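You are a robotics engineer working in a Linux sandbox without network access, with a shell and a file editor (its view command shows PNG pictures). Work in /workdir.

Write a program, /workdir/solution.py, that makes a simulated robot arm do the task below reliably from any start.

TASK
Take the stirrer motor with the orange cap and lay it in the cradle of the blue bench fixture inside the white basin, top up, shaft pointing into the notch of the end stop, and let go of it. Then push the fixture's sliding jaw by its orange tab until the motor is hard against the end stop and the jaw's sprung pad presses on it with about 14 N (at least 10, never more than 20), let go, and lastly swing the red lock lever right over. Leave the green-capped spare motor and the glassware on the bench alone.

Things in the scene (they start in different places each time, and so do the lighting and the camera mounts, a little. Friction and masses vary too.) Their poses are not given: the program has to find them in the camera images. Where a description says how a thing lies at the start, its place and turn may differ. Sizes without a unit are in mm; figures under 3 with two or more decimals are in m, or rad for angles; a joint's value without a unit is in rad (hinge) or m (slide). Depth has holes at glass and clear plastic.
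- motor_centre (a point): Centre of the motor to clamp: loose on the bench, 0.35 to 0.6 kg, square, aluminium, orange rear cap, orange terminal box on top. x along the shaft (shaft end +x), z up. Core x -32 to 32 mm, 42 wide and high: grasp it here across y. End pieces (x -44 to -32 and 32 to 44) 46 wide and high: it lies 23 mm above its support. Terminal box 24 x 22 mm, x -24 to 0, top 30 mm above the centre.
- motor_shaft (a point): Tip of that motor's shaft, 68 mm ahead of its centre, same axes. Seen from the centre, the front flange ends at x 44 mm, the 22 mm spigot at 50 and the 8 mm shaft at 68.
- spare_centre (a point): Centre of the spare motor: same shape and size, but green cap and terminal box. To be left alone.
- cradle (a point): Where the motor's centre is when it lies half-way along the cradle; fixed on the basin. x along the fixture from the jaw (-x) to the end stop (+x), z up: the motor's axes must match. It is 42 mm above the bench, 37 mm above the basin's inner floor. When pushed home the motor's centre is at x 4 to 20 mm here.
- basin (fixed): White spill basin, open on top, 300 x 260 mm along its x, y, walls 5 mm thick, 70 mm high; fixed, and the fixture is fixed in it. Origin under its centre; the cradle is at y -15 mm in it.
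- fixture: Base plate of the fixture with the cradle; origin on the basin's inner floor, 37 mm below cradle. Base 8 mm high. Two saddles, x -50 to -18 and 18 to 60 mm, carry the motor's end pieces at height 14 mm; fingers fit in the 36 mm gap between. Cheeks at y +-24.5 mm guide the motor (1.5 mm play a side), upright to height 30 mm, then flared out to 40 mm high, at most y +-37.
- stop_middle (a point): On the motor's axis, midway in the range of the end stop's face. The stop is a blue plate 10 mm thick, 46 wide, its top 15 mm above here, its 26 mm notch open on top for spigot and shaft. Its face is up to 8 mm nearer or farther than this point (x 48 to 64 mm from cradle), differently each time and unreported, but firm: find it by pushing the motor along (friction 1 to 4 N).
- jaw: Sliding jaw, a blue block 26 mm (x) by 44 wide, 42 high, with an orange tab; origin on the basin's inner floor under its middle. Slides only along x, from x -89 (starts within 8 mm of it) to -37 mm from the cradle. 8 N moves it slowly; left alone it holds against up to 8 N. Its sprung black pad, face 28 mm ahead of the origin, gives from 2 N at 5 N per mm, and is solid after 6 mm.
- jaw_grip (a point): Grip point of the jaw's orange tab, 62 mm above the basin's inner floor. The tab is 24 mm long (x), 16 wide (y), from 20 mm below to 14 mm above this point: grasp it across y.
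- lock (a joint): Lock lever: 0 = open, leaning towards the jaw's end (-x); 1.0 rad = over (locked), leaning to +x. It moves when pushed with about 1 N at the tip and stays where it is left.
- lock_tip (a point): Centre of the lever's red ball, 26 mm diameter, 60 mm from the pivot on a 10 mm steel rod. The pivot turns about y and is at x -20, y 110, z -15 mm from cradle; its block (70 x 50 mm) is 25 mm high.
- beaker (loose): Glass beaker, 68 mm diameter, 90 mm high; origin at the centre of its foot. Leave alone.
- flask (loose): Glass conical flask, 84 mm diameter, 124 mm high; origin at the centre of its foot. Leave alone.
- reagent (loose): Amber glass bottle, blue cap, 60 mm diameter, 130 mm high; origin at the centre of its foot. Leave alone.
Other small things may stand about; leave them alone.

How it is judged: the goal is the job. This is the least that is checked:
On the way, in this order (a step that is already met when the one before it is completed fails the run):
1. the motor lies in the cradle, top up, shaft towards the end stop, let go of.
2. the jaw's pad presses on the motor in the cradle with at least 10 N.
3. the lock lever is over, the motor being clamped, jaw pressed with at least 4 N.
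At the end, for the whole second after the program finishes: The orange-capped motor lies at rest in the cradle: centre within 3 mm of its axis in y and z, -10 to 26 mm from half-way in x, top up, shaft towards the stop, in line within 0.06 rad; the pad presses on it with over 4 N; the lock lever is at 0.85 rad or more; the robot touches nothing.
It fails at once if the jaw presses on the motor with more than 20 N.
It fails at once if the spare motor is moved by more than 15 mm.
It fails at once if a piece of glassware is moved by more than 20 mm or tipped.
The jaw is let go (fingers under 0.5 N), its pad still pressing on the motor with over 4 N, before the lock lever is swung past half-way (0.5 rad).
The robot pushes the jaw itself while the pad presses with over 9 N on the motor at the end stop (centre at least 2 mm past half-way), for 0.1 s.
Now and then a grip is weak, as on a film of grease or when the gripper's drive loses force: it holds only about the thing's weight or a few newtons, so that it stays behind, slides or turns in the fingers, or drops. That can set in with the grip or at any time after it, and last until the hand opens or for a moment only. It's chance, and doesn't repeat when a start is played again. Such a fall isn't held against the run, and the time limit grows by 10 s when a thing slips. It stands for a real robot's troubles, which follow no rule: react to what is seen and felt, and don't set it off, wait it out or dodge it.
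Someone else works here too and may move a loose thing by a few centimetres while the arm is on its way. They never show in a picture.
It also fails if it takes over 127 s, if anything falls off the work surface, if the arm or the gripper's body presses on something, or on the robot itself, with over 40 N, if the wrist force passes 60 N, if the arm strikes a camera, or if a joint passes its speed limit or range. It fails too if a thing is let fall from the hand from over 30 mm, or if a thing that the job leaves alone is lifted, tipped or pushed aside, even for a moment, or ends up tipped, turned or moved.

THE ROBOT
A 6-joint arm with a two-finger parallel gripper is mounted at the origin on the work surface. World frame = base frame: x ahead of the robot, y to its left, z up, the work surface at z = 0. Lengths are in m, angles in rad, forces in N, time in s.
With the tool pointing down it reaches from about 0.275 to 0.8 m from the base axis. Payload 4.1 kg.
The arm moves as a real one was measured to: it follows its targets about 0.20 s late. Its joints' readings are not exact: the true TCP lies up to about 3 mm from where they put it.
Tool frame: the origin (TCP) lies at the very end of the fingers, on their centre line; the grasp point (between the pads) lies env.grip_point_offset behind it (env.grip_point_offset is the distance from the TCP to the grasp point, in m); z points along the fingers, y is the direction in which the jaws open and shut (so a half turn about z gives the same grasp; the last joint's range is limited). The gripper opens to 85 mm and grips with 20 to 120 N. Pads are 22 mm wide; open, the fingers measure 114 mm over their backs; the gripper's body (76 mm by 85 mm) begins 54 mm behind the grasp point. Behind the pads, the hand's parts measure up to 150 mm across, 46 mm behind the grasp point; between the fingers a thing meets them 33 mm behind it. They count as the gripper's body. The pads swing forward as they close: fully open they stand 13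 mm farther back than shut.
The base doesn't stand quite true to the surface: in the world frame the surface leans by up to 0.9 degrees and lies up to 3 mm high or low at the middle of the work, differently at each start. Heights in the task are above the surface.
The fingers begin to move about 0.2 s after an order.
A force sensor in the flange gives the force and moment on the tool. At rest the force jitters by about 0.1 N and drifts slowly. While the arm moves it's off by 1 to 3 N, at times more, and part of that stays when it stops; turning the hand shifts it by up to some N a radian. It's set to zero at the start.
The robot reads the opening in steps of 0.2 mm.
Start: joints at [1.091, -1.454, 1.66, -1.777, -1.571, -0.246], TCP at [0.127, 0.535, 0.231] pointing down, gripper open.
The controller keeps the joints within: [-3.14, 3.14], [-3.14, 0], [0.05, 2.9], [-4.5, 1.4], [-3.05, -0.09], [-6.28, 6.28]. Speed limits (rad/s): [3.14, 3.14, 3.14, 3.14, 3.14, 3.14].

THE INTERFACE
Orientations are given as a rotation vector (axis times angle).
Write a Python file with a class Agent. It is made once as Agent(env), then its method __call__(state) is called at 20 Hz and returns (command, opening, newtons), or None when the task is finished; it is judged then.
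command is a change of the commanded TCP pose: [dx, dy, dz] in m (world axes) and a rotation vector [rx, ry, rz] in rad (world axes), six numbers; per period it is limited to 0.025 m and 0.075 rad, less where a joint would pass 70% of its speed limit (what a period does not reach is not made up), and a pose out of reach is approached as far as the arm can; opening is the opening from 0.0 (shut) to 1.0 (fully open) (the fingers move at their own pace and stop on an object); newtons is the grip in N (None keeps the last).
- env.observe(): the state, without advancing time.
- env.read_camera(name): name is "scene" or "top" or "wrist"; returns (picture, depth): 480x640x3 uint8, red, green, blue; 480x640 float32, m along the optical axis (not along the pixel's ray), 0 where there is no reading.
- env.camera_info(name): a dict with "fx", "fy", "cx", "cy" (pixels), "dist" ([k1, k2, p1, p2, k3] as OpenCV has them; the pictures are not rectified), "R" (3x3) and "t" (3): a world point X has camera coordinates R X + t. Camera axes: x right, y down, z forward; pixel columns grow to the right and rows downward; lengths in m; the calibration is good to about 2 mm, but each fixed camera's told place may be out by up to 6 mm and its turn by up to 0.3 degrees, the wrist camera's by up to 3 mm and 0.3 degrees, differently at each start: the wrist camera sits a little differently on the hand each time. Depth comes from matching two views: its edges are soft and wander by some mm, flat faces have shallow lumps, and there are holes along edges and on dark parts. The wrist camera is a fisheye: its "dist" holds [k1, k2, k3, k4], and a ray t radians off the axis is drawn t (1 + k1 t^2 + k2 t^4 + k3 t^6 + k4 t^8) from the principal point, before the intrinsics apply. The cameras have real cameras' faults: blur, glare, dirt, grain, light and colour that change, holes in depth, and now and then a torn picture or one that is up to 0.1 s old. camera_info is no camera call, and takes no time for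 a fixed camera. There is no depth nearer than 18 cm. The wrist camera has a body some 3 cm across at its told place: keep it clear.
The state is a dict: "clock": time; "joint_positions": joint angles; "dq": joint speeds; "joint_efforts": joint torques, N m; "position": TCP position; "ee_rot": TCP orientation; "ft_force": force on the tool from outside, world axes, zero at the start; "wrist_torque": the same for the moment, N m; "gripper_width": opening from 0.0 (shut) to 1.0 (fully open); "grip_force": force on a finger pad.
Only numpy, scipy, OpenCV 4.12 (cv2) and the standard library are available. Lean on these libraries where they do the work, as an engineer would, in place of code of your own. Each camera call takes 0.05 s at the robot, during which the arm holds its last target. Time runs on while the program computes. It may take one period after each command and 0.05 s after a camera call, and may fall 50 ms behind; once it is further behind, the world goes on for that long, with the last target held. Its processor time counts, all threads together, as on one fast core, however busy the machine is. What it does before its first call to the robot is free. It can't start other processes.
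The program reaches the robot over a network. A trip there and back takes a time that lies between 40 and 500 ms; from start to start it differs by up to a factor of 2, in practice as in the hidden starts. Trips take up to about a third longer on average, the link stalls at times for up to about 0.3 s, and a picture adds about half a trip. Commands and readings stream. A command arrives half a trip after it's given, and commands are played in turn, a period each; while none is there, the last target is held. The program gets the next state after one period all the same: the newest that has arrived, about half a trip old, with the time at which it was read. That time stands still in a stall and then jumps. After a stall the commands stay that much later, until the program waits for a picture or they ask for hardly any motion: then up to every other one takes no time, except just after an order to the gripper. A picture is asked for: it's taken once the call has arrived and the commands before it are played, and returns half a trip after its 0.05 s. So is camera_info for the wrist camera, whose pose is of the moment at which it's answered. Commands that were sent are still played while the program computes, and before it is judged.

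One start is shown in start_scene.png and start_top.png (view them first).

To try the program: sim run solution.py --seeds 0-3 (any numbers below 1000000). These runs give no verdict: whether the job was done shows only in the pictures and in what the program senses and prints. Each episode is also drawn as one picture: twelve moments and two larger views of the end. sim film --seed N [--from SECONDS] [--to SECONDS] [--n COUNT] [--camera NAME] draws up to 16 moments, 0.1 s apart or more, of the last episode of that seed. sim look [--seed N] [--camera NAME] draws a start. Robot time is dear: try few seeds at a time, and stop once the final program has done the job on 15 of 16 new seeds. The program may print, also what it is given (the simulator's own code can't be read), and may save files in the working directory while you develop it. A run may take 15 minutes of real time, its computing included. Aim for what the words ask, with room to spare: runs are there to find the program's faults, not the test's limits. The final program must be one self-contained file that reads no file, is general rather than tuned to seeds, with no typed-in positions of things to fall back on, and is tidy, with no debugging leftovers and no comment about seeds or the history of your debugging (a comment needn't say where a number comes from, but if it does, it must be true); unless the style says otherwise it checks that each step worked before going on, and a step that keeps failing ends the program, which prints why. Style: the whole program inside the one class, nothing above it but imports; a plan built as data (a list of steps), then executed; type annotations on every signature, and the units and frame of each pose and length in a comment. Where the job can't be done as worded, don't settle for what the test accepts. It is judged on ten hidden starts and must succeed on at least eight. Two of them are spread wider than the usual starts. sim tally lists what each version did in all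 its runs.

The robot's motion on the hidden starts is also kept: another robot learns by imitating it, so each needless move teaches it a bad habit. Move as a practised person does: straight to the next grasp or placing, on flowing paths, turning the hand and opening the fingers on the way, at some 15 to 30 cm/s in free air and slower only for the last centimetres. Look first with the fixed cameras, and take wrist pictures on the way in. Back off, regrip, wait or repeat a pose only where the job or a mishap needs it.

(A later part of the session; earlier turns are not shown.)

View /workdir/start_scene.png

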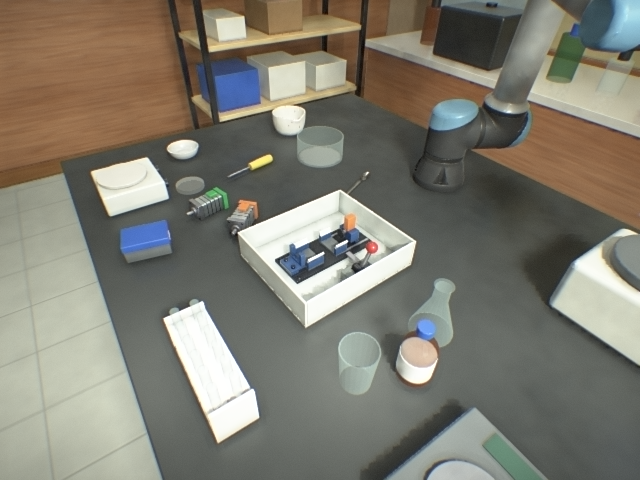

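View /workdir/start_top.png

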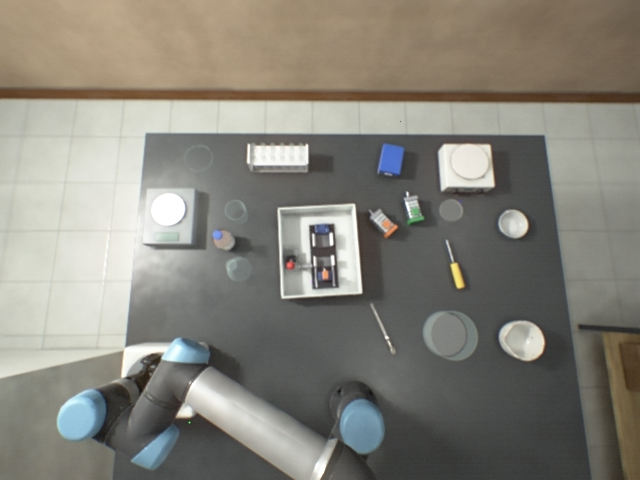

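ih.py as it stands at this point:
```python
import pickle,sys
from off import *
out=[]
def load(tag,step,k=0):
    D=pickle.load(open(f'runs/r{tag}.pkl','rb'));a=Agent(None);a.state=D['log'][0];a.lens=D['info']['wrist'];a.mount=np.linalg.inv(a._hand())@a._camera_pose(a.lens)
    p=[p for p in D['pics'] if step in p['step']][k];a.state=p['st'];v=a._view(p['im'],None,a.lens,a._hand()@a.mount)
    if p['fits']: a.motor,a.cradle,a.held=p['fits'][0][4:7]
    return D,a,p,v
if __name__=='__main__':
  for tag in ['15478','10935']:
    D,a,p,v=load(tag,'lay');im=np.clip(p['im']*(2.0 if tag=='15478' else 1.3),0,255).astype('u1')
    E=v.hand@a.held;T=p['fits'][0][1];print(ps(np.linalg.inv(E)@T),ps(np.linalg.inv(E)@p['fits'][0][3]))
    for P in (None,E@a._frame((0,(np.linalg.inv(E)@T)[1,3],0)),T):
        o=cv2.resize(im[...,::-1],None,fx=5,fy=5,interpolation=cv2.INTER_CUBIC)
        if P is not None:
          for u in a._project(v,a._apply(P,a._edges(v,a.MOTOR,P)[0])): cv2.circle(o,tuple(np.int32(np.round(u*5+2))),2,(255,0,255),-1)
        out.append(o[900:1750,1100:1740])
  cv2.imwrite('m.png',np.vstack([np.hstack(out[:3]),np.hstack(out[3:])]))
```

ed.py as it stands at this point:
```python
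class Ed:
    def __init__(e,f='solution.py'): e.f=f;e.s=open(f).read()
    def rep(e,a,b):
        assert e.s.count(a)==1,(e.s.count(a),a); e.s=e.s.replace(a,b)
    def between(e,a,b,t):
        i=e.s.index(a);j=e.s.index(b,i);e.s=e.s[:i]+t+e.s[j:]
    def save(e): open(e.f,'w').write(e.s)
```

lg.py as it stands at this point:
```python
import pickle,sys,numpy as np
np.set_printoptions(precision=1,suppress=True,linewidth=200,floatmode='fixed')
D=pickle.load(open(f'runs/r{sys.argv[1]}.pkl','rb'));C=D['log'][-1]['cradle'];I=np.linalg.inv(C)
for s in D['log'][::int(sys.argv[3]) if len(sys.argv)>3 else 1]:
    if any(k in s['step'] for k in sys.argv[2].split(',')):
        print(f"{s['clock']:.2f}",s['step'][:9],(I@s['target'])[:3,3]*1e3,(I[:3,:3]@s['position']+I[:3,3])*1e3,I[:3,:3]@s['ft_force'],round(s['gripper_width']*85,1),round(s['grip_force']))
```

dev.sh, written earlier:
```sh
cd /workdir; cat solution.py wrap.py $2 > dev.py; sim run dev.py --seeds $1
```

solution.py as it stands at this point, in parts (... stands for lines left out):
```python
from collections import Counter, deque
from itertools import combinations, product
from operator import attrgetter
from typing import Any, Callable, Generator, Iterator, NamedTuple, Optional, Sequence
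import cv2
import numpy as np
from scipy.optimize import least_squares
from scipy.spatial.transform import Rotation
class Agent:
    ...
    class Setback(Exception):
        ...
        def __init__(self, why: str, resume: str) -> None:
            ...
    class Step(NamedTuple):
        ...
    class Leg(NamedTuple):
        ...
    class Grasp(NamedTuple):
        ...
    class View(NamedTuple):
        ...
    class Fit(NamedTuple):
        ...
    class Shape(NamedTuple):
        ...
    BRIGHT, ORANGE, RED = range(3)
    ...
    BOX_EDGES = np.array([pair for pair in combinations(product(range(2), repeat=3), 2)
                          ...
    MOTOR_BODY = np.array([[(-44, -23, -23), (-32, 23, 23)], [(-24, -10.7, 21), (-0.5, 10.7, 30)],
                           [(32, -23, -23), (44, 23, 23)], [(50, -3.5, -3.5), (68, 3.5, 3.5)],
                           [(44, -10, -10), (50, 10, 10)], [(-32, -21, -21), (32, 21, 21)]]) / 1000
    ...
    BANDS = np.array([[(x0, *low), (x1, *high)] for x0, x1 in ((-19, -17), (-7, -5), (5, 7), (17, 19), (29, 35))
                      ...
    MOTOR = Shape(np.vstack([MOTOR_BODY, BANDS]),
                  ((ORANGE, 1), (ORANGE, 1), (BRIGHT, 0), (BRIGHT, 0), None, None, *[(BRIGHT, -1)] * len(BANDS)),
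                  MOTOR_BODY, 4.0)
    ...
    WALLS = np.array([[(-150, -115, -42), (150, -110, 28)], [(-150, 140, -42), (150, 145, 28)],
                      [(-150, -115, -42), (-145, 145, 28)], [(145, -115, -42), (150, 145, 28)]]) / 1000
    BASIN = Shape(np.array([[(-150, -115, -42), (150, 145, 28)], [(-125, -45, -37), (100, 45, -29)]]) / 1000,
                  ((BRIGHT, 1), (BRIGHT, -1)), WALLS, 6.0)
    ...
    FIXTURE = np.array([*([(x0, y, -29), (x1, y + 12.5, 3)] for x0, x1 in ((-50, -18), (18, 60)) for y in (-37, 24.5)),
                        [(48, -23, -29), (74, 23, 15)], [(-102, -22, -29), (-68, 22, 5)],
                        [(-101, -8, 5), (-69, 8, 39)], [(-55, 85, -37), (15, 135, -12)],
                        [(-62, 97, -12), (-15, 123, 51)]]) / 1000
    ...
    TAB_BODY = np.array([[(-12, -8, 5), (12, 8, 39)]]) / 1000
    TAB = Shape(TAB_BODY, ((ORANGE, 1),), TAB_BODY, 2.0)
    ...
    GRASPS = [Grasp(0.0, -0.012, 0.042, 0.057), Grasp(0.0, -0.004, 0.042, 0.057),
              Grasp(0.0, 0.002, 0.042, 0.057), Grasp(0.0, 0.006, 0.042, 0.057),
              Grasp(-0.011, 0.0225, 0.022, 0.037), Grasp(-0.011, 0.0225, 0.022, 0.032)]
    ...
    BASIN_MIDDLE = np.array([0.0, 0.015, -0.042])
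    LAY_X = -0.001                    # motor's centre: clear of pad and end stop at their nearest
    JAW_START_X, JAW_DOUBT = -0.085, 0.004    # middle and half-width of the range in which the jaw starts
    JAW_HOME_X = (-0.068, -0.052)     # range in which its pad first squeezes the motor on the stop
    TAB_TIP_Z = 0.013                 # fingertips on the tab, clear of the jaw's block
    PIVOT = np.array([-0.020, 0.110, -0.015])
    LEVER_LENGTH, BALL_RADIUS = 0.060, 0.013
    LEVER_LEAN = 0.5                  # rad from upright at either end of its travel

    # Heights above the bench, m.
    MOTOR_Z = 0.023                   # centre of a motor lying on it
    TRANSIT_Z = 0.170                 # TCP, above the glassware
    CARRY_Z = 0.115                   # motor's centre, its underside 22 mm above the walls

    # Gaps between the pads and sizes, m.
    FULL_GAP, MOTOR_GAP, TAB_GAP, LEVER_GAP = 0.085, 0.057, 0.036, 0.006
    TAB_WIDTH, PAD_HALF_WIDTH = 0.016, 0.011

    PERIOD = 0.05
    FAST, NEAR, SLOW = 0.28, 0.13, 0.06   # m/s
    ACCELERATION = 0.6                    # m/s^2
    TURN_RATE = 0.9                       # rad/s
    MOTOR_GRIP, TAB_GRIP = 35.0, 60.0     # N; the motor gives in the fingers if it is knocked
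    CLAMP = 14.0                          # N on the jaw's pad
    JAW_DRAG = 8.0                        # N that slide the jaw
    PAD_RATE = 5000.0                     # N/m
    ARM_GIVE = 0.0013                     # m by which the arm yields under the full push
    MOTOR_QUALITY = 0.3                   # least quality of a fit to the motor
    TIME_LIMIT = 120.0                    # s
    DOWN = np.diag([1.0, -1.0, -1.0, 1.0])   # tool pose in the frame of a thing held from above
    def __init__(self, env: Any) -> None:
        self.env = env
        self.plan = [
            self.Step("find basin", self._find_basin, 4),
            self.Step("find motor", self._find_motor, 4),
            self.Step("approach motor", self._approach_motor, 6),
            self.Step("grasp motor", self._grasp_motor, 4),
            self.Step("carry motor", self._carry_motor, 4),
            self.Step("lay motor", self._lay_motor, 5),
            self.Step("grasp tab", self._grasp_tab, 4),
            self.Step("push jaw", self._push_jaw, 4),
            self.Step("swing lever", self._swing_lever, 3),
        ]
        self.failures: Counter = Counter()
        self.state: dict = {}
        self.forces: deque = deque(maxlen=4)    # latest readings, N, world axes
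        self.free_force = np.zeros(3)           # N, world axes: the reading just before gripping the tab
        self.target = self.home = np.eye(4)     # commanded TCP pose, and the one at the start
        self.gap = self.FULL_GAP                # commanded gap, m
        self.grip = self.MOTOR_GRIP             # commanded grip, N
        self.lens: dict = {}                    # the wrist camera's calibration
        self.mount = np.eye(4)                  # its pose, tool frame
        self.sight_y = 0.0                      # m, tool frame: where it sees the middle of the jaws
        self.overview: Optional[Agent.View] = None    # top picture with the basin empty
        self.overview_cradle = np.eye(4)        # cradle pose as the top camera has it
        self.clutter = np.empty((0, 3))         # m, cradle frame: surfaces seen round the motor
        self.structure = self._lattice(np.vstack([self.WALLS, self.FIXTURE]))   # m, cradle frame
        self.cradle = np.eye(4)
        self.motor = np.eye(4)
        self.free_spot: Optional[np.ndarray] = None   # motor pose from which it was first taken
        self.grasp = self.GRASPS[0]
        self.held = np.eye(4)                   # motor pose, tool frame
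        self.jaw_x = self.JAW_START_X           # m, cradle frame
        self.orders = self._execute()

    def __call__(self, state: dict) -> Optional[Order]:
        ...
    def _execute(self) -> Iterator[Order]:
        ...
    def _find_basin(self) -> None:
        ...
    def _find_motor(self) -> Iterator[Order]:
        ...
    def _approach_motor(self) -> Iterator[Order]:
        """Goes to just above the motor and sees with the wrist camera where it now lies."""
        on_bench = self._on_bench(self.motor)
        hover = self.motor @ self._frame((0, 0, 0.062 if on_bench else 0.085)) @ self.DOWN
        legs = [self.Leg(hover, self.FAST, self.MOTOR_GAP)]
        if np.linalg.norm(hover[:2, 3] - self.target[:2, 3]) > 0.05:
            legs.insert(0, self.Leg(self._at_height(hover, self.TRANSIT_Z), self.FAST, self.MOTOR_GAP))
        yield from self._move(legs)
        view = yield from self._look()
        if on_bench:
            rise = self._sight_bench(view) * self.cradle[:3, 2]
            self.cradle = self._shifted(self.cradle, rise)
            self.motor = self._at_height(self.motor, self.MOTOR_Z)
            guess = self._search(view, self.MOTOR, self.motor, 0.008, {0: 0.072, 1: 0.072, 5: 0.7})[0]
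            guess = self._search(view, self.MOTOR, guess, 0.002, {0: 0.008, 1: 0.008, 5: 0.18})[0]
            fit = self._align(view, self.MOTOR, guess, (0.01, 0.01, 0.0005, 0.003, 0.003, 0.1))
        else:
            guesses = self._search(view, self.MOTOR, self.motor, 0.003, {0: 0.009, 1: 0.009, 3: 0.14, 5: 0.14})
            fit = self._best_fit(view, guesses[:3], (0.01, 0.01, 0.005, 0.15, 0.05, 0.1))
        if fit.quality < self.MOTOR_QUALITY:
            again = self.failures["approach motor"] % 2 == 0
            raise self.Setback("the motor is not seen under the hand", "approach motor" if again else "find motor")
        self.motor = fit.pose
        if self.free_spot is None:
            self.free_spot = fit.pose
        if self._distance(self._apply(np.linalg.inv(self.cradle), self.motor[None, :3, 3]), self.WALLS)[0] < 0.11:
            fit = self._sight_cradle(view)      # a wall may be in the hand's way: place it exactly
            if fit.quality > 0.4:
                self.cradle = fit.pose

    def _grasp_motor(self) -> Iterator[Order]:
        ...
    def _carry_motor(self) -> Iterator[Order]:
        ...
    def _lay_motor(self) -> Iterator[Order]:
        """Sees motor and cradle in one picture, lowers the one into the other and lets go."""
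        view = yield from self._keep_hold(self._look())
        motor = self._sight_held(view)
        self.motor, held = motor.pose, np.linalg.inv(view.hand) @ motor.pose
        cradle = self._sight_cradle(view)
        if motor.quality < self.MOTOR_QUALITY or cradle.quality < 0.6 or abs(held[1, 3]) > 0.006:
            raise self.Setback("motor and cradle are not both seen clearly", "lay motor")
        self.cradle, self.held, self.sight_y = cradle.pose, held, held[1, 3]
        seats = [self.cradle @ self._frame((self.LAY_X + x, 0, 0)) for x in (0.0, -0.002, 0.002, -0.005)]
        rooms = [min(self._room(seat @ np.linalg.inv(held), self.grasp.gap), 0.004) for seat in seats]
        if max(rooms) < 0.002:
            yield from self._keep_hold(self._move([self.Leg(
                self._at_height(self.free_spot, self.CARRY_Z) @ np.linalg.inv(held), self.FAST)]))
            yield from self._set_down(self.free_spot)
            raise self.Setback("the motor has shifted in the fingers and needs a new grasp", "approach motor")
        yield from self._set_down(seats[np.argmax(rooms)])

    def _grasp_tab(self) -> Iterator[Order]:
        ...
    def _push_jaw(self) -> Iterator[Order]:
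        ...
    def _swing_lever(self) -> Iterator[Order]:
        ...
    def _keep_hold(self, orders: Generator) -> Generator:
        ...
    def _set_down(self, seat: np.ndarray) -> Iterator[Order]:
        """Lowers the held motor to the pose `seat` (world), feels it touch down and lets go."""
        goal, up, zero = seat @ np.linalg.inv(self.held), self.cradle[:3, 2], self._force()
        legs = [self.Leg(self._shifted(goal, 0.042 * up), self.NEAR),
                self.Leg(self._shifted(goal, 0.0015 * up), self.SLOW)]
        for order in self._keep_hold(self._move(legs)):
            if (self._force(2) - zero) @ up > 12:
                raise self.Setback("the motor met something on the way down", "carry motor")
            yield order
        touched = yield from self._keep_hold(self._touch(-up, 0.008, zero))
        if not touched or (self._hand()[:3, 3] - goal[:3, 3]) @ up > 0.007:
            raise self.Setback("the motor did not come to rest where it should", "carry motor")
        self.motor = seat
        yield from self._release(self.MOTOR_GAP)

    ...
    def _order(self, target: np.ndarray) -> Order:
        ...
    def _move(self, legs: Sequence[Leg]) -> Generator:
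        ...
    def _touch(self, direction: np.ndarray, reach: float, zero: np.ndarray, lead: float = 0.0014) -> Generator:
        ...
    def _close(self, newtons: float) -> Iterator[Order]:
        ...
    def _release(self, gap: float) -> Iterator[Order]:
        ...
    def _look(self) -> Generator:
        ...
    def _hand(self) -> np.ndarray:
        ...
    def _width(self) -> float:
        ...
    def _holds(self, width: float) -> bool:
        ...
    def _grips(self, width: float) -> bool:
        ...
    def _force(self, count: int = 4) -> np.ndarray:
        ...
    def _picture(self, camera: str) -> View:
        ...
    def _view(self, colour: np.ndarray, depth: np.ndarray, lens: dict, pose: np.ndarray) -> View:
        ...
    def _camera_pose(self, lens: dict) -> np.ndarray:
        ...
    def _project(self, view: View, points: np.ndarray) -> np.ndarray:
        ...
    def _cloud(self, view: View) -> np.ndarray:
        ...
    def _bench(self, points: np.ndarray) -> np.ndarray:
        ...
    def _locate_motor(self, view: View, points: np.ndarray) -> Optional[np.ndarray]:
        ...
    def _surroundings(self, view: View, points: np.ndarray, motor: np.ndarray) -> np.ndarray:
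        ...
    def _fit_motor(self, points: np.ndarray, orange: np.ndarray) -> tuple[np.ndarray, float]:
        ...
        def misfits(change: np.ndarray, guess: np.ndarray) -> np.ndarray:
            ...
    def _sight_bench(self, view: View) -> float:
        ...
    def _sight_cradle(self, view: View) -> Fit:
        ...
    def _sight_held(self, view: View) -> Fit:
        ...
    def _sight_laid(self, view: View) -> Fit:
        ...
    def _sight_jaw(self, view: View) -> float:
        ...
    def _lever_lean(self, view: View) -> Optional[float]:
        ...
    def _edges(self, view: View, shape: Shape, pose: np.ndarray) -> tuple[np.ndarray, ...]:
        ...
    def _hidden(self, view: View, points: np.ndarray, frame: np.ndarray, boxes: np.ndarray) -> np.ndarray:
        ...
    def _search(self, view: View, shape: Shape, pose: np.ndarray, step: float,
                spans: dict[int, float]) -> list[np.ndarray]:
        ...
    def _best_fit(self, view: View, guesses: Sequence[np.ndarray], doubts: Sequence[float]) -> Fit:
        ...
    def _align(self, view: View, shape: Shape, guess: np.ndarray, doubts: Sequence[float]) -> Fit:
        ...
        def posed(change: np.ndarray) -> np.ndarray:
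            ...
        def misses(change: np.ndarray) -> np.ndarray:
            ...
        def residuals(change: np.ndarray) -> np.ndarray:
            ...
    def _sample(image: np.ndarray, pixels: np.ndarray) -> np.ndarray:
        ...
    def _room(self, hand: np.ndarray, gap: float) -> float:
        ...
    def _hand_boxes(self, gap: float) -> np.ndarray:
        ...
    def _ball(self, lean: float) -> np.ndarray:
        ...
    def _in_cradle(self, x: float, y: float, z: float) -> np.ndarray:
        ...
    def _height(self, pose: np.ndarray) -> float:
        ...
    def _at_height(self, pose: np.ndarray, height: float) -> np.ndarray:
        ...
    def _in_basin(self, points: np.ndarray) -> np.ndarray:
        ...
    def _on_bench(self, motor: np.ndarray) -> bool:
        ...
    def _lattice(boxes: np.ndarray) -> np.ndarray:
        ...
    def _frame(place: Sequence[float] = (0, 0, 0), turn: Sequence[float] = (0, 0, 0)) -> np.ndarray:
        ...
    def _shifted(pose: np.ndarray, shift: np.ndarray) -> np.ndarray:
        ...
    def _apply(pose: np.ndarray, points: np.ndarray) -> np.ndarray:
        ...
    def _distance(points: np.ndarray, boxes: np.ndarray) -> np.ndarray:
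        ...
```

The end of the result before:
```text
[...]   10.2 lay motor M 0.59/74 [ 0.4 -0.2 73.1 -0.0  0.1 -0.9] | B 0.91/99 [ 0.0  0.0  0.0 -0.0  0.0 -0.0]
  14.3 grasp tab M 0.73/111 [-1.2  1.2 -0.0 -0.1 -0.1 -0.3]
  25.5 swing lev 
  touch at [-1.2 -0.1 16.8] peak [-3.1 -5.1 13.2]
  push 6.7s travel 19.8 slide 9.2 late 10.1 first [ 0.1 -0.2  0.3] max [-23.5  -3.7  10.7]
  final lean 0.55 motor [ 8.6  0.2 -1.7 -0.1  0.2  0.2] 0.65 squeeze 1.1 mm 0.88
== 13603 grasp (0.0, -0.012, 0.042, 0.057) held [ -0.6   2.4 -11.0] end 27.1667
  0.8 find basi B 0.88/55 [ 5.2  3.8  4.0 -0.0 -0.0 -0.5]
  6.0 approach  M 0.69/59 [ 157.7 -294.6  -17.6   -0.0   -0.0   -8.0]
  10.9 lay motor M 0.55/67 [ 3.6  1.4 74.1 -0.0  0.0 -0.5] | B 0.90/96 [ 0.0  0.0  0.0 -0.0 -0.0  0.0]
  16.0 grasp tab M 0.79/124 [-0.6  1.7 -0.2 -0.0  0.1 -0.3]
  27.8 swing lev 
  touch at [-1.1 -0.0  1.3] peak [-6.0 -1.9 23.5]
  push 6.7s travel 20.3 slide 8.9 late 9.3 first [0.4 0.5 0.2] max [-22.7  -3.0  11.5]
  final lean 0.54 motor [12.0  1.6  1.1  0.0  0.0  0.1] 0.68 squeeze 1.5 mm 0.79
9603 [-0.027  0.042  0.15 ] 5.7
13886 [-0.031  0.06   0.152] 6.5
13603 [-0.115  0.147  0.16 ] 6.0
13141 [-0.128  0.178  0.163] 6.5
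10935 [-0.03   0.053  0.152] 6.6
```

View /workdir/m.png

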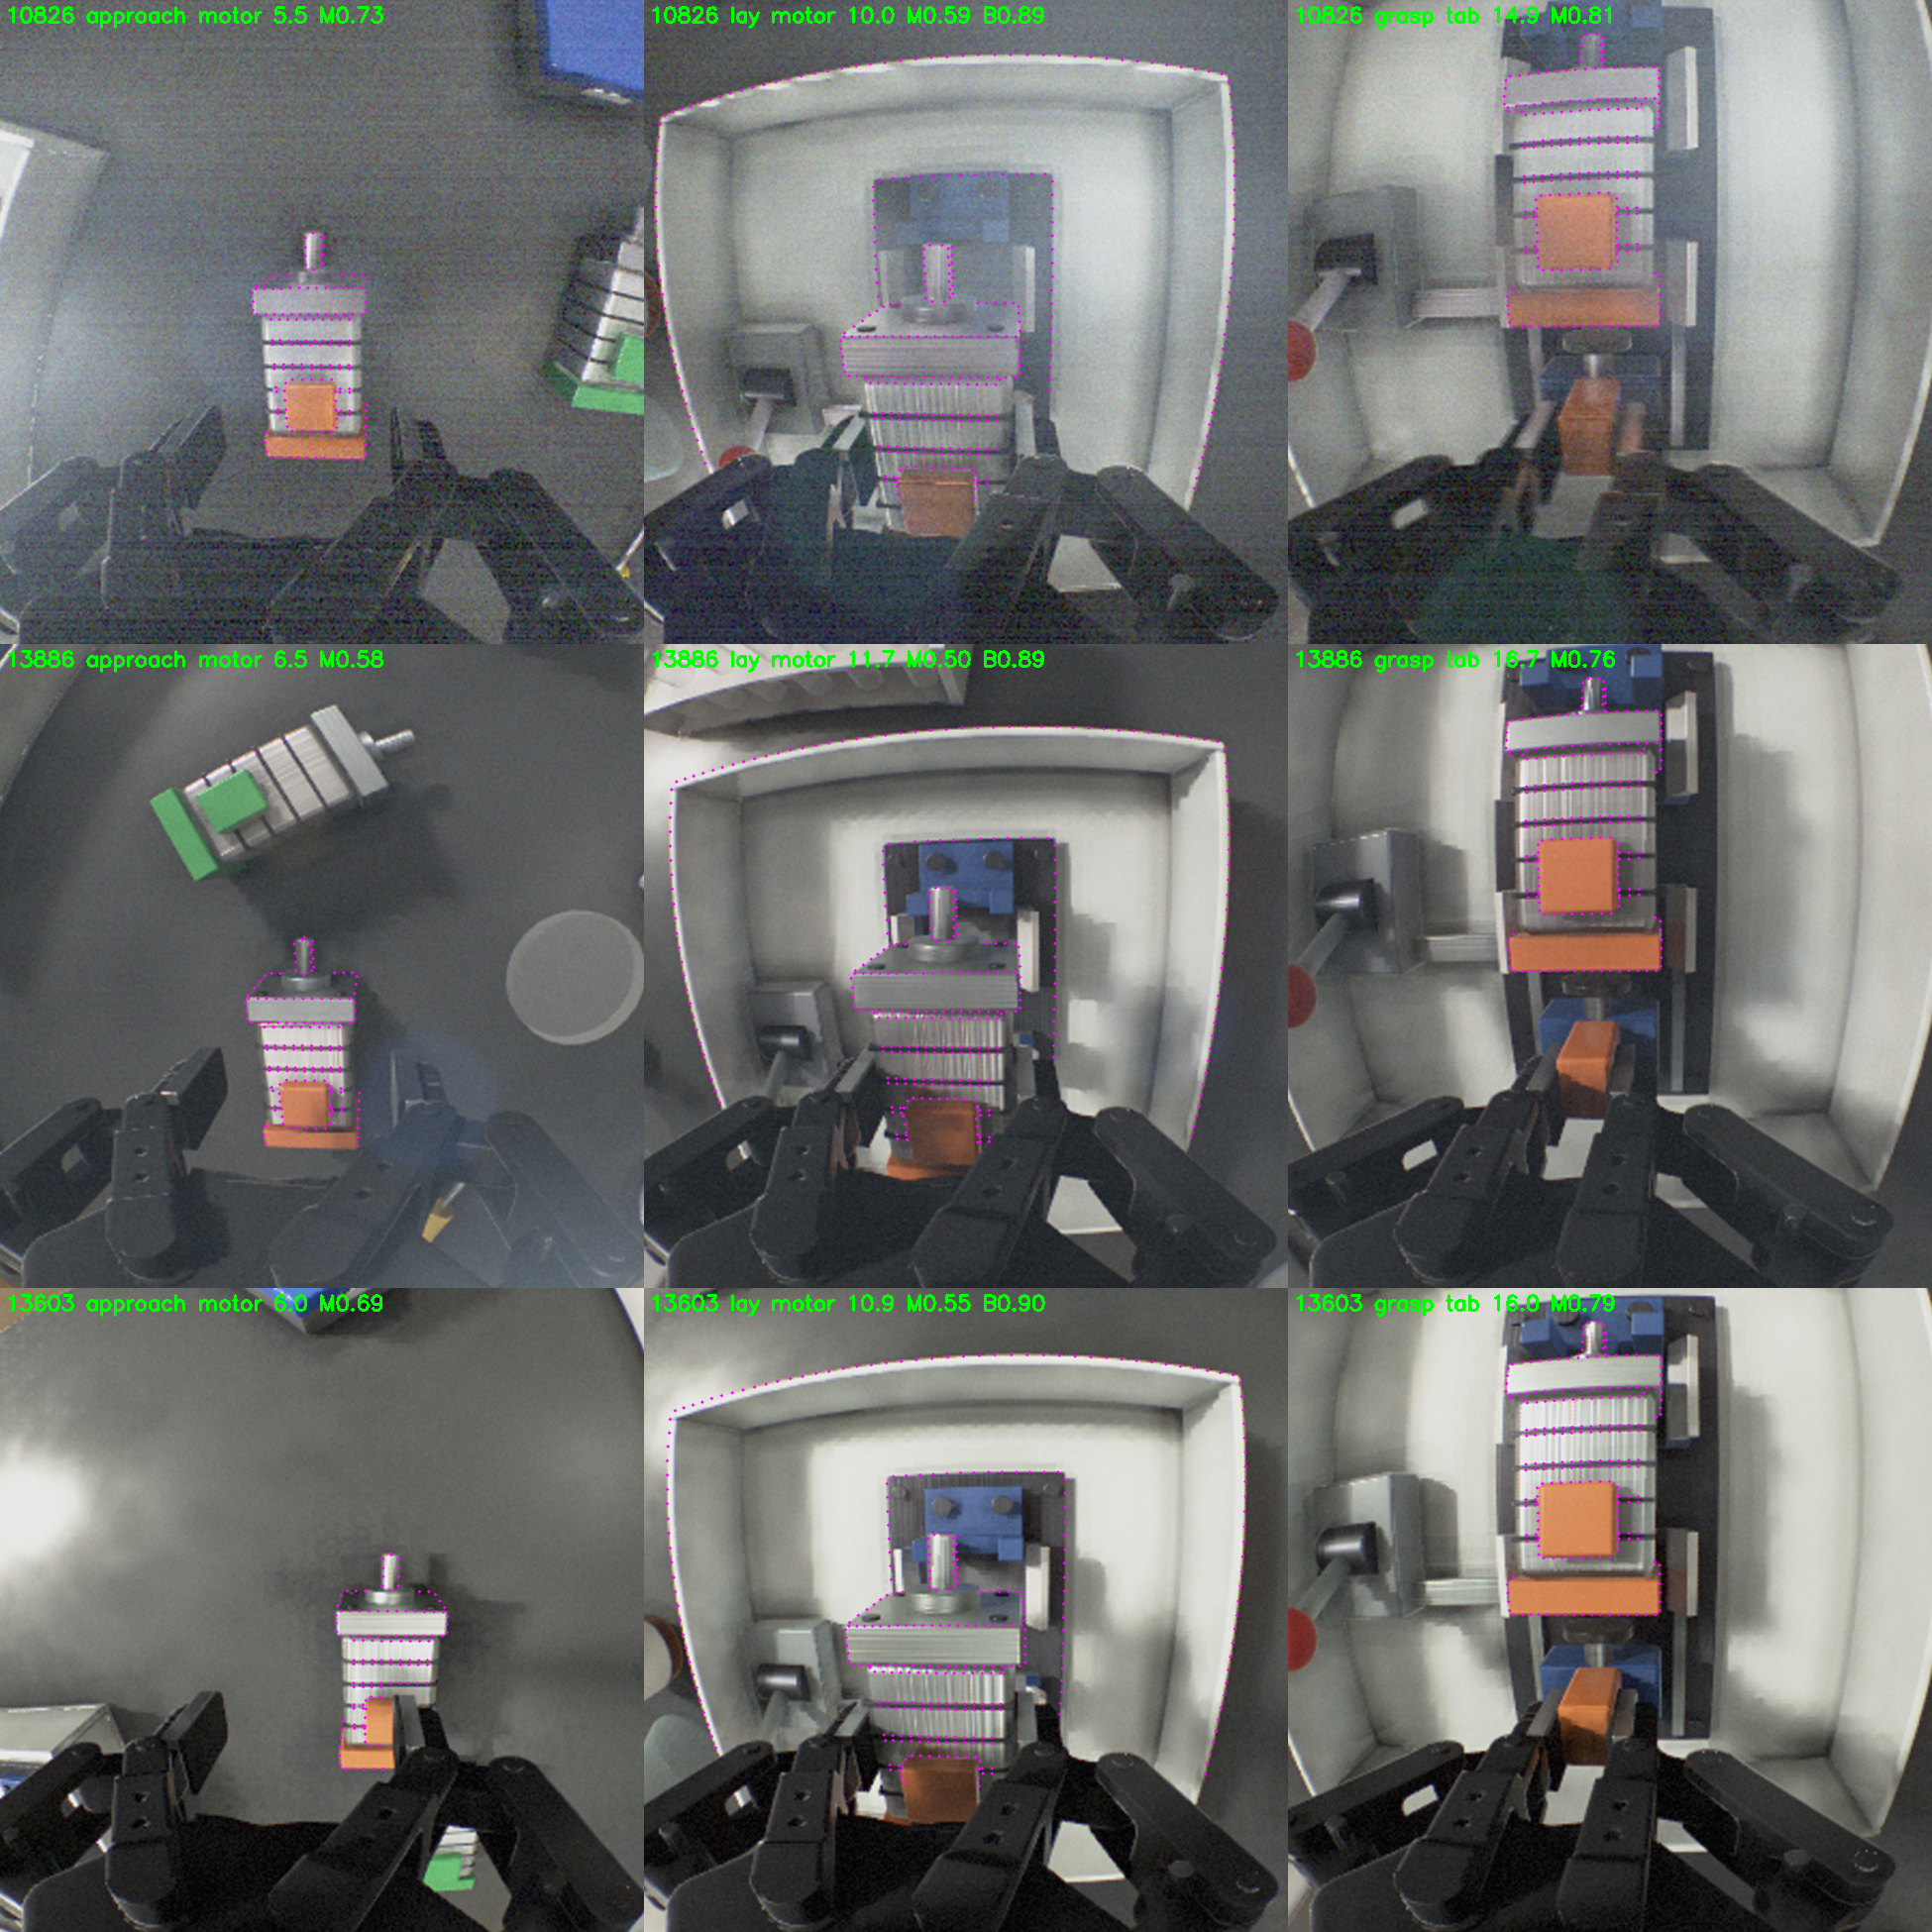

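```bash
cd /workdir; cat > yb.py <<'E'
from ih import *
for tag in '10826,7836,9603,13886,10041,14297,11761,13603,13141,8472,12792'.split(','):
    D,a,p,v=load(tag,'lay');L=D['log'];C=L[-1]['cradle'];I=np.linalg.inv(C)
    pu=[s for s in L if s['step']=='push jaw'];y=[(I@s['target'])[1,3]*1e3 for s in pu];ym=[(I[1,:3]@s['position']+I[1,3])*1e3 for s in pu]
    lv=[s for s in L if s['step']=='swing lever'];xm=max((I[0,:3]@s['position']+I[0,3])*1e3 for s in lv)
    a.motor=p['fits'][0][1];r=[]
    for keep in (0,1):
        sh=a.Shape(a.BASIN.boxes[keep:keep+1],a.BASIN.looks[keep:keep+1],np.vstack([a.WALLS,a._apply(I@a.motor,a.MOTOR_BODY.reshape(-1,3)).reshape(-1,2,3)+[[-.003],[.003]]]),3.)
        r.append(ps(I@a._align(v,sh,C,(.01,.01,.005,.02,.02,.02) if keep==0 else (.01,.01,1e-5,1e-5,1e-5,1e-5)).pose))
    print(tag,'felt dy %.1f'%(np.median(ym[-30:])-y[0]),'lever x %.1f'%xm,'rim',r[0],'plate',r[1][:2])
E
python3 yb.py
```

```text
10826 felt dy -1.0 lever x -12.3 rim [-0.01 -0.09  0.09  0.19  0.19  0.03] plate [ 1.06 -0.2 ]
7836 felt dy 0.1 lever x -11.5 rim [-0.1   0.3   0.47 -0.04  0.31 -0.03] plate [ 0.23 -0.45]
9603 felt dy 0.4 lever x -12.2 rim [-0.12  0.27  0.3  -0.1   0.07 -0.01] plate [ 0.17 -0.36]
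13886 felt dy 0.0 lever x -13.4 rim [-0.06  0.04 -0.02  0.06 -0.09  0.07] plate [ 0.19 -0.32]
10041 felt dy -0.8 lever x -11.0 rim [-0.2   0.25  0.17 -0.13 -0.04  0.02] plate [ 0.62 -0.31]
14297 felt dy -0.2 lever x -10.5 rim [-0.16  0.19  0.16 -0.05 -0.1   0.03] plate [ 0.11 -0.28]
11761 felt dy -1.5 lever x -14.2 rim [0.04 0.08 0.03 0.03 0.13 0.05] plate [ 0.05 -0.34]
13603 felt dy -0.5 lever x -12.9 rim [ 0.02  0.14  0.08 -0.05  0.01  0.02] plate [ 0.02 -0.19]
13141 felt dy -1.3 lever x -13.1 rim [ 0.06  0.14 -0.06  0.13  0.05  0.  ] plate [ 0.13 -0.54]
8472 felt dy -0.7 lever x -12.9 rim [-0.18  0.09  0.19  0.04  0.01  0.05] plate [ 0.44 -0.5 ]
12792 felt dy -0.4 lever x -15.4 rim [-0.14  0.03 -0.01  0.01 -0.04  0.06] plate [ 0.76 -0.41]
```

```bash
cd /workdir; python3 - <<'E'
from ed import Ed
e=Ed()
e.rep("LEVER_LEAN = 0.5  ","LEVER_LEAN = 0.52 ")
e.rep("self._frame((0, 0, 0.062 if on_bench else 0.085))","self._frame((-0.02, 0, 0.062 if on_bench else 0.085))")
e.rep("        self.cradle, self.held, self.sight_y = cradle.pose, held, held[1, 3]\n","        held[1, 3] += self.HELD_TRIM\n        self.cradle, self.held, self.sight_y = cradle.pose, held, held[1, 3]\n")
e.rep("    TAB_WIDTH,","    HELD_TRIM = -0.0005               # along the tool's y: measured bias of the fit to the held motor\n    TAB_WIDTH,")
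e.save()
E
cat > x3.py <<'E'
_call=Agent.__call__
def _c(s,st):
    r=_call(s,st)
    if r is None: return r
    n=getattr(s,'_inj',0)
    if n==0 and s.D['step'] in ('carry motor','lay motor'):
        P=np.linalg.inv(s.cradle)@s.target
        if WHEN(s,P): n=1;print('inject',st['clock'],P[:3,3].round(3))
    if n: s._inj=n+1
    if 0<n<=5: return r[0],0.6,r[2]
    return r
Agent.__call__=_c
E
mk(){ cp x3.py xx.py; echo "WHEN=lambda s,P: $2" >> xx.py; bash dev.sh $1 xx.py | grep -v '^1 run'; }
mk 4 "P[2,3]>-0.015"; mk 5 "P[1,3]>-0.135"; mk 6 "P[1,3]>-0.09"; mk 7 "P[1,3]>-0.04";  mk 10 "s.D['step']=='lay motor'"
```

```text
seed 4: ran (33.14 s, 0.69 s of it while the program computed)
  peaks (forces smoothed over 0.04 s; joint_speed as a share of its limit): {'wrist_N': 25.0, 'joint_speed': 0.24}
  printed:
    tag 8472
    inject 7.8833 [ 0.102 -0.45  -0.012]
    8.7 s, carry motor: the motor slipped out of the fingers
    The jaw's pad pressed with about 13.6 N.
    Done after 31.7 s.
seed 4 drawn, picture: /workdir/pics/film_24_4.png
seed 5: ran (16.22 s, 1.13 s of it while the program computed)
  peaks (forces smoothed over 0.04 s; joint_speed as a share of its limit): {'wrist_N': 13.2, 'joint_speed': 0.26}
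  printed:
    tag 12792
    inject 8.5417 [ 0.024 -0.122  0.062]
    9.3 s, carry motor: the motor slipped out of the fingers
    13.0 s, find motor: the motor does not lie top up
    13.5 s, find motor: the motor does not lie top up
    14.1 s, find motor: the motor does not lie top up
    14.6 s, find motor: the motor does not lie top up
    Giving up: 'find motor' failed 4 times.
seed 5 drawn, picture: /workdir/pics/film_25_5.png
seed 6: ran (21.89 s, 1.34 s of it while the program computed)
  peaks (forces smoothed over 0.04 s; joint_speed as a share of its limit): {'wrist_N': 14.26, 'joint_speed': 0.29}
  printed:
    tag 10826
    inject 8.375 [ 0.025 -0.077  0.062]
    9.2 s, lay motor: the motor slipped out of the fingers
    16.6 s, grasp motor: no room for the fingers beside the motor
    17.8 s, grasp motor: no room for the fingers beside the motor
    19.0 s, grasp motor: no room for the fingers beside the motor
    20.1 s, grasp motor: no room for the fingers beside the motor
    Giving up: 'grasp motor' failed 4 times.
seed 6 drawn, picture: /workdir/pics/film_26_6.png
seed 7: ran (17.51 s, 1.18 s of it while the program computed)
  peaks (forces smoothed over 0.04 s; joint_speed as a share of its limit): {'wrist_N': 11.44, 'joint_speed': 0.32}
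  printed:
    tag 7836
    inject 9.625 [ 0.016 -0.037  0.07 ]
    10.5 s, lay motor: the motor slipped out of the fingers
    13.8 s, find motor: the motor does not lie top up
    14.5 s, find motor: the motor does not lie top up
    15.2 s, find motor: the motor does not lie top up
    15.9 s, find motor: the motor does not lie top up
    Giving up: 'find motor' failed 4 times.
seed 7 drawn, picture: /workdir/pics/film_27_7.png
seed 10: ran (49.55 s, 1.43 s of it while the program computed)
  peaks (forces smoothed over 0.04 s; joint_speed as a share of its limit): {'wrist_N': 24.65, 'joint_speed': 0.26}
  printed:
    tag 10041
    8.8 s, carry motor: the motor slipped out of the fingers
    inject 14.6167 [-0.001  0.     0.07 ]
    15.7 s, lay motor: motor and cradle are not both seen clearly
    16.3 s, lay motor: the motor slipped out of the fingers
    30.3 s, lay motor: the motor did not come to rest where it should
    The jaw's pad pressed with about 13.4 N.
    Done after 48.0 s.
seed 10 drawn, picture: /workdir/pics/film_28_10.png
```

```bash
cd /workdir; python3 sm.py 10041; python3 lg.py 10041 grasp\ m,carry 2 | head -45; python3 lg.py 10041 lay 2 | awk '$1>27 && $1<31'; python3 -c "
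import cv2,numpy as np
cv2.imwrite('m.png',np.vstack([cv2.imread(f'pics/film_{n}.png')[675:] for n in ['25_5','26_6','27_7']]))"
```

View /workdir/m.png

```text
== 10041 grasp (-0.011, 0.0225, 0.022, 0.037) held [10.7 -1.7 23.9] end 47.6
  0.6 find basi B 0.87/54 [ 1.9 -4.6  4.1  0.0  0.0 -0.8]
  6.1 approach  M 0.75/82 [  78.1 -361.6  -16.6    0.0    0.0   24.7]
  10.8 approach  M 0.78/87 [  77.2 -359.6  -16.8    0.0    0.0   24.7]
  15.7 lay motor M 0.26/8 [ 2.0 -9.0 74.3  0.0  0.0 -0.8] | M 0.30/15 [ -3.2  -9.1  48.4  -0.1 -21.4  -0.8] | M 0.31/15 [ -3.9  -6.6  47.1  -0.1 -21.1  -0.8] | M 0.27/12 [  4.6  -8.8  56.9  -0.2 -26.7  -0.8] | M 0.25/9 [  6.6  -9.2  47.1  -0.2 -33.0  -0.8] | B 0.87/94 [-0.1  0.2  0.0  0.0  0.0 -0.1]
  19.6 find moto 
  23.5 approach  M 0.69/66 [-1.4  0.5 -0.2  2.1  1.0 -1.8] | M 0.70/66 [-1.4  0.7 -0.3  2.7  1.1 -2.2] | M 0.67/61 [-1.3  0.9  0.1  2.8  0.9 -1.4]
  28.8 lay motor M 0.60/60 [ 0.7 -1.5 74.0  0.0  0.1 -0.8] | B 0.89/96 [ 0.7 -0.9 -0.0 -0.0  0.0  0.1]
  31.8 lay motor M 0.62/62 [-0.5 -3.1 73.5 -0.0  0.1  0.1] | B 0.92/102 [ 0.0 -0.0  0.0  0.0  0.0 -0.0]
  36.3 grasp tab M 0.78/121 [-0.8  0.5 -0.3  0.2  0.0  0.2]
  48.0 swing lev 
  touch at [-0.3 -0.3 15.6] peak [ 7.6 14.8 26.8]
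  push 6.7s travel 23.8 slide 9.8 late 9.9 first [-0.2  0.0  0.1] max [-22.9  -2.6  10.0]
  final lean 0.52 motor [17.3  0.8  2.3  0.1 -0.1 -0.2] 0.64 squeeze 1.8 mm 0.74
6.28 grasp mot [  64.5 -371.5   45.6] [  62.0 -373.3   47.0] [1.7 2.5 0.3] 57.0 0
6.39 grasp mot [  72.0 -366.0   40.8] [  62.0 -373.3   47.0] [1.5 2.6 0.2] 57.0 0
6.47 grasp mot [  77.5 -362.1   29.8] [  62.0 -373.3   47.0] [1.5 2.4 0.2] 57.0 0
6.57 grasp mot [  78.1 -361.7   17.7] [  62.0 -373.3   47.0] [1.5 2.6 0.2] 57.0 0
6.61 grasp mot [  78.1 -361.6    5.9] [  62.0 -373.3   47.0] [1.4 2.5 0.3] 57.0 0
6.78 grasp mot [  78.1 -361.6   -5.9] [  63.7 -372.2   46.1] [0.7 1.8 0.7] 57.0 0
6.88 grasp mot [  78.1 -361.6  -16.8] [  68.2 -369.0   43.0] [1.2 2.4 0.8] 57.0 0
6.94 grasp mot [  78.1 -361.6  -20.6] [  71.4 -366.8   39.4] [1.4 2.1 1.2] 57.0 0
7.08 grasp mot [  78.1 -361.6  -20.6] [  76.0 -363.4   26.8] [2.0 2.6 0.2] 57.0 0
7.17 grasp mot [  78.1 -361.6  -20.6] [  77.3 -362.4   16.6] [ 1.5  2.0 -0.3] 57.0 0
7.25 grasp mot [  78.1 -361.6  -20.6] [  77.8 -362.0    7.0] [1.7 1.7 0.4] 57.0 0
7.38 grasp mot [  78.1 -361.6  -20.6] [  78.0 -361.8   -7.8] [ 1.4  2.7 -0.0] 57.0 0
7.48 grasp mot [  78.1 -361.6  -20.6] [  78.0 -361.7  -15.1] [ 1.7  2.6 -0.0] 57.0 0
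7.56 grasp mot [  78.1 -361.6  -20.6] [  78.0 -361.6  -18.0] [1.0 1.9 0.1] 57.0 0
7.66 grasp mot [  78.1 -361.6  -20.6] [  78.0 -361.7  -19.6] [ 3.8 -7.6  3.9] 45.0 1
7.75 carry mot [  78.1 -361.6  -18.9] [  78.3 -361.8  -19.6] [-0.5  2.7  9.1] 41.2 40
7.88 carry mot [  78.1 -361.6   -9.8] [  78.4 -361.9  -19.6] [-0.8  2.8 11.2] 41.2 40
7.98 carry mot [  78.1 -361.6    8.8] [  78.4 -361.9  -20.0] [1.8 1.6 4.4] 41.2 40
8.09 carry mot [  78.0 -361.4   31.7] [  78.3 -361.9  -20.2] [2.3 1.7 2.9] 41.4 26
8.19 carry mot [  77.1 -357.3   53.3] [  78.1 -361.7  -20.0] [ 1.6  2.2 -1.8] 41.4 26
8.28 carry mot [  74.3 -344.1   67.5] [  77.8 -361.6  -17.6] [ 1.5  2.0 -2.4] 41.4 24
8.38 carry mot [  69.5 -321.7   72.1] [  77.8 -361.5   -8.8] [ 1.2  3.1 -2.9] 41.4 18
8.47 carry mot [  63.8 -295.5   72.4] [  78.0 -361.6    3.8] [ 1.7  2.3 -2.4] 40.0 19
8.59 carry mot [  63.8 -295.5   72.4] [  78.2 -360.6   28.4] [1.2 1.7 0.9] 20.1 0
8.68 carry mot [  63.8 -295.5   72.4] [  77.3 -356.4   45.5] [ 1.1  1.0 -0.6] 5.4 0
8.76 carry mot [  63.8 -295.5   72.4] [  75.7 -348.5   56.6] [1.2 0.7 0.0] 0.0 0
10.39 grasp mot [  60.5 -369.7   45.2] [  59.9 -369.9   49.5] [1.8 2.6 0.3] 57.0 0
11.07 grasp mot [  66.4 -366.1   42.7] [  59.9 -370.0   45.4] [1.4 2.3 0.6] 57.0 0
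11.12 grasp mot [  74.5 -361.3   35.6] [  59.9 -370.0   45.4] [1.5 2.3 0.7] 57.0 0
11.12 grasp mot [  77.2 -359.6   23.5] [  59.9 -370.0   45.4] [1.5 2.3 0.7] 57.0 0
11.34 grasp mot [  77.2 -359.6   11.7] [  60.0 -369.9   45.4] [1.4 2.3 0.7] 57.0 0
11.46 grasp mot [  77.2 -359.6   -0.1] [  60.3 -369.8   45.2] [1.3 2.4 0.3] 57.0 0
11.57 grasp mot [  77.2 -359.6  -11.9] [  60.5 -369.6   45.2] [1.7 2.0 0.7] 57.0 0
11.65 grasp mot [  77.2 -359.6  -20.0] [  62.0 -368.8   44.6] [0.7 2.0 0.6] 57.0 0
11.76 grasp mot [  77.2 -359.6  -20.8] [  67.2 -365.9   41.5] [0.7 2.2 0.9] 57.0 0
11.86 grasp mot [  77.2 -359.6  -20.8] [  72.4 -362.8   34.6] [1.3 2.3 1.5] 57.0 0
11.97 grasp mot [  77.2 -359.6  -20.8] [  75.5 -360.8   23.7] [2.3 2.5 0.6] 57.0 0
12.07 grasp mot [  77.2 -359.6  -20.8] [  76.7 -360.1   11.6] [1.7 3.1 0.2] 57.0 0
12.17 grasp mot [  77.2 -359.6  -20.8] [  77.1 -359.9    1.0] [1.8 1.9 0.8] 57.0 0
12.24 grasp mot [  77.2 -359.6  -20.8] [  77.2 -359.7   -7.2] [1.5 1.9 0.1] 57.0 0
12.34 grasp mot [  77.2 -359.6  -20.8] [  77.2 -359.6  -14.9] [ 2.1  2.2 -0.1] 57.0 0
12.47 grasp mot [  77.2 -359.6  -20.8] [  77.1 -359.6  -19.0] [1.1 2.2 0.2] 53.5 0
12.56 carry mot [  77.2 -359.6  -20.5] [  77.3 -359.7  -19.9] [-1.5  2.4  8.0] 41.2 34
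12.62 carry mot [  77.2 -359.6  -15.8] [  77.5 -359.8  -19.8] [-0.6  2.8  9.0] 41.2 40
12.78 carry mot [  77.2 -359.6   -1.7] [  77.6 -359.8  -19.8] [-1.0  3.1 11.3] 41.2 40
27.93 lay motor [-9.7 -4.4 99.3] [-12.0  -0.1  54.7] [ 3.3  3.1 -4.9] 20.6 35
27.93 lay motor [-9.7 -4.4 99.3] [-12.0  -0.1  54.7] [ 3.3  3.1 -4.9] 20.6 35
28.13 lay motor [-9.7 -4.4 99.3] [-11.4  -0.5  86.4] [ 2.4  2.0 -2.9] 20.6 35
28.96 lay motor [-9.8 -4.4 95.2] [-9.9 -4.4 99.0] [ 2.5  2.9 -4.3] 20.6 35
29.02 lay motor [-10.3  -4.4  83.1] [-9.9 -4.4 99.0] [ 2.5  2.9 -4.5] 20.6 35
29.12 lay motor [-10.8  -4.3  69.2] [-9.9 -4.4 99.0] [ 2.5  2.8 -4.4] 20.6 35
29.24 lay motor [-10.9  -4.3  59.7] [-9.9 -4.4 99.0] [ 2.6  3.1 -4.5] 20.6 35
29.34 lay motor [-10.9  -4.3  53.9] [-9.9 -4.4 98.3] [ 2.6  3.0 -3.8] 20.6 35
29.43 lay motor [-10.9  -4.3  48.1] [-9.9 -4.4 95.8] [ 3.4  3.0 -3.2] 20.6 35
29.57 lay motor [-10.9  -4.3  42.3] [-10.2  -4.4  87.7] [ 2.8  2.6 -2.6] 20.6 35
29.66 lay motor [-11.0  -4.3  36.5] [-10.5  -4.4  78.4] [ 2.4  2.7 -3.6] 20.6 35
29.75 lay motor [-11.0  -4.3  30.7] [-10.9  -4.4  68.9] [ 2.2  1.9 -4.1] 20.6 35
29.79 lay motor [-11.0  -4.3  26.8] [-11.0  -4.4  65.2] [ 2.2  2.6 -4.0] 20.6 35
29.89 lay motor [-11.0  -4.3  26.4] [-11.1  -4.3  57.7] [ 2.8  2.7 -3.6] 20.6 35
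30.07 lay motor [-11.0  -4.3  26.4] [-11.1  -4.3  46.1] [ 2.9  2.3 -3.4] 20.6 35
30.12 lay motor [-11.0  -4.3  26.4] [-11.1  -4.3  43.2] [ 3.3  5.2 -0.9] 20.6 35
30.25 lay motor [-11.0  -4.3  37.4] [-10.2  -2.8  37.4] [10.2 17.7 22.7] 20.6 37
Exception ignored on flushing sys.stdout:
BrokenPipeError: [Errno 32] Broken pipe
```

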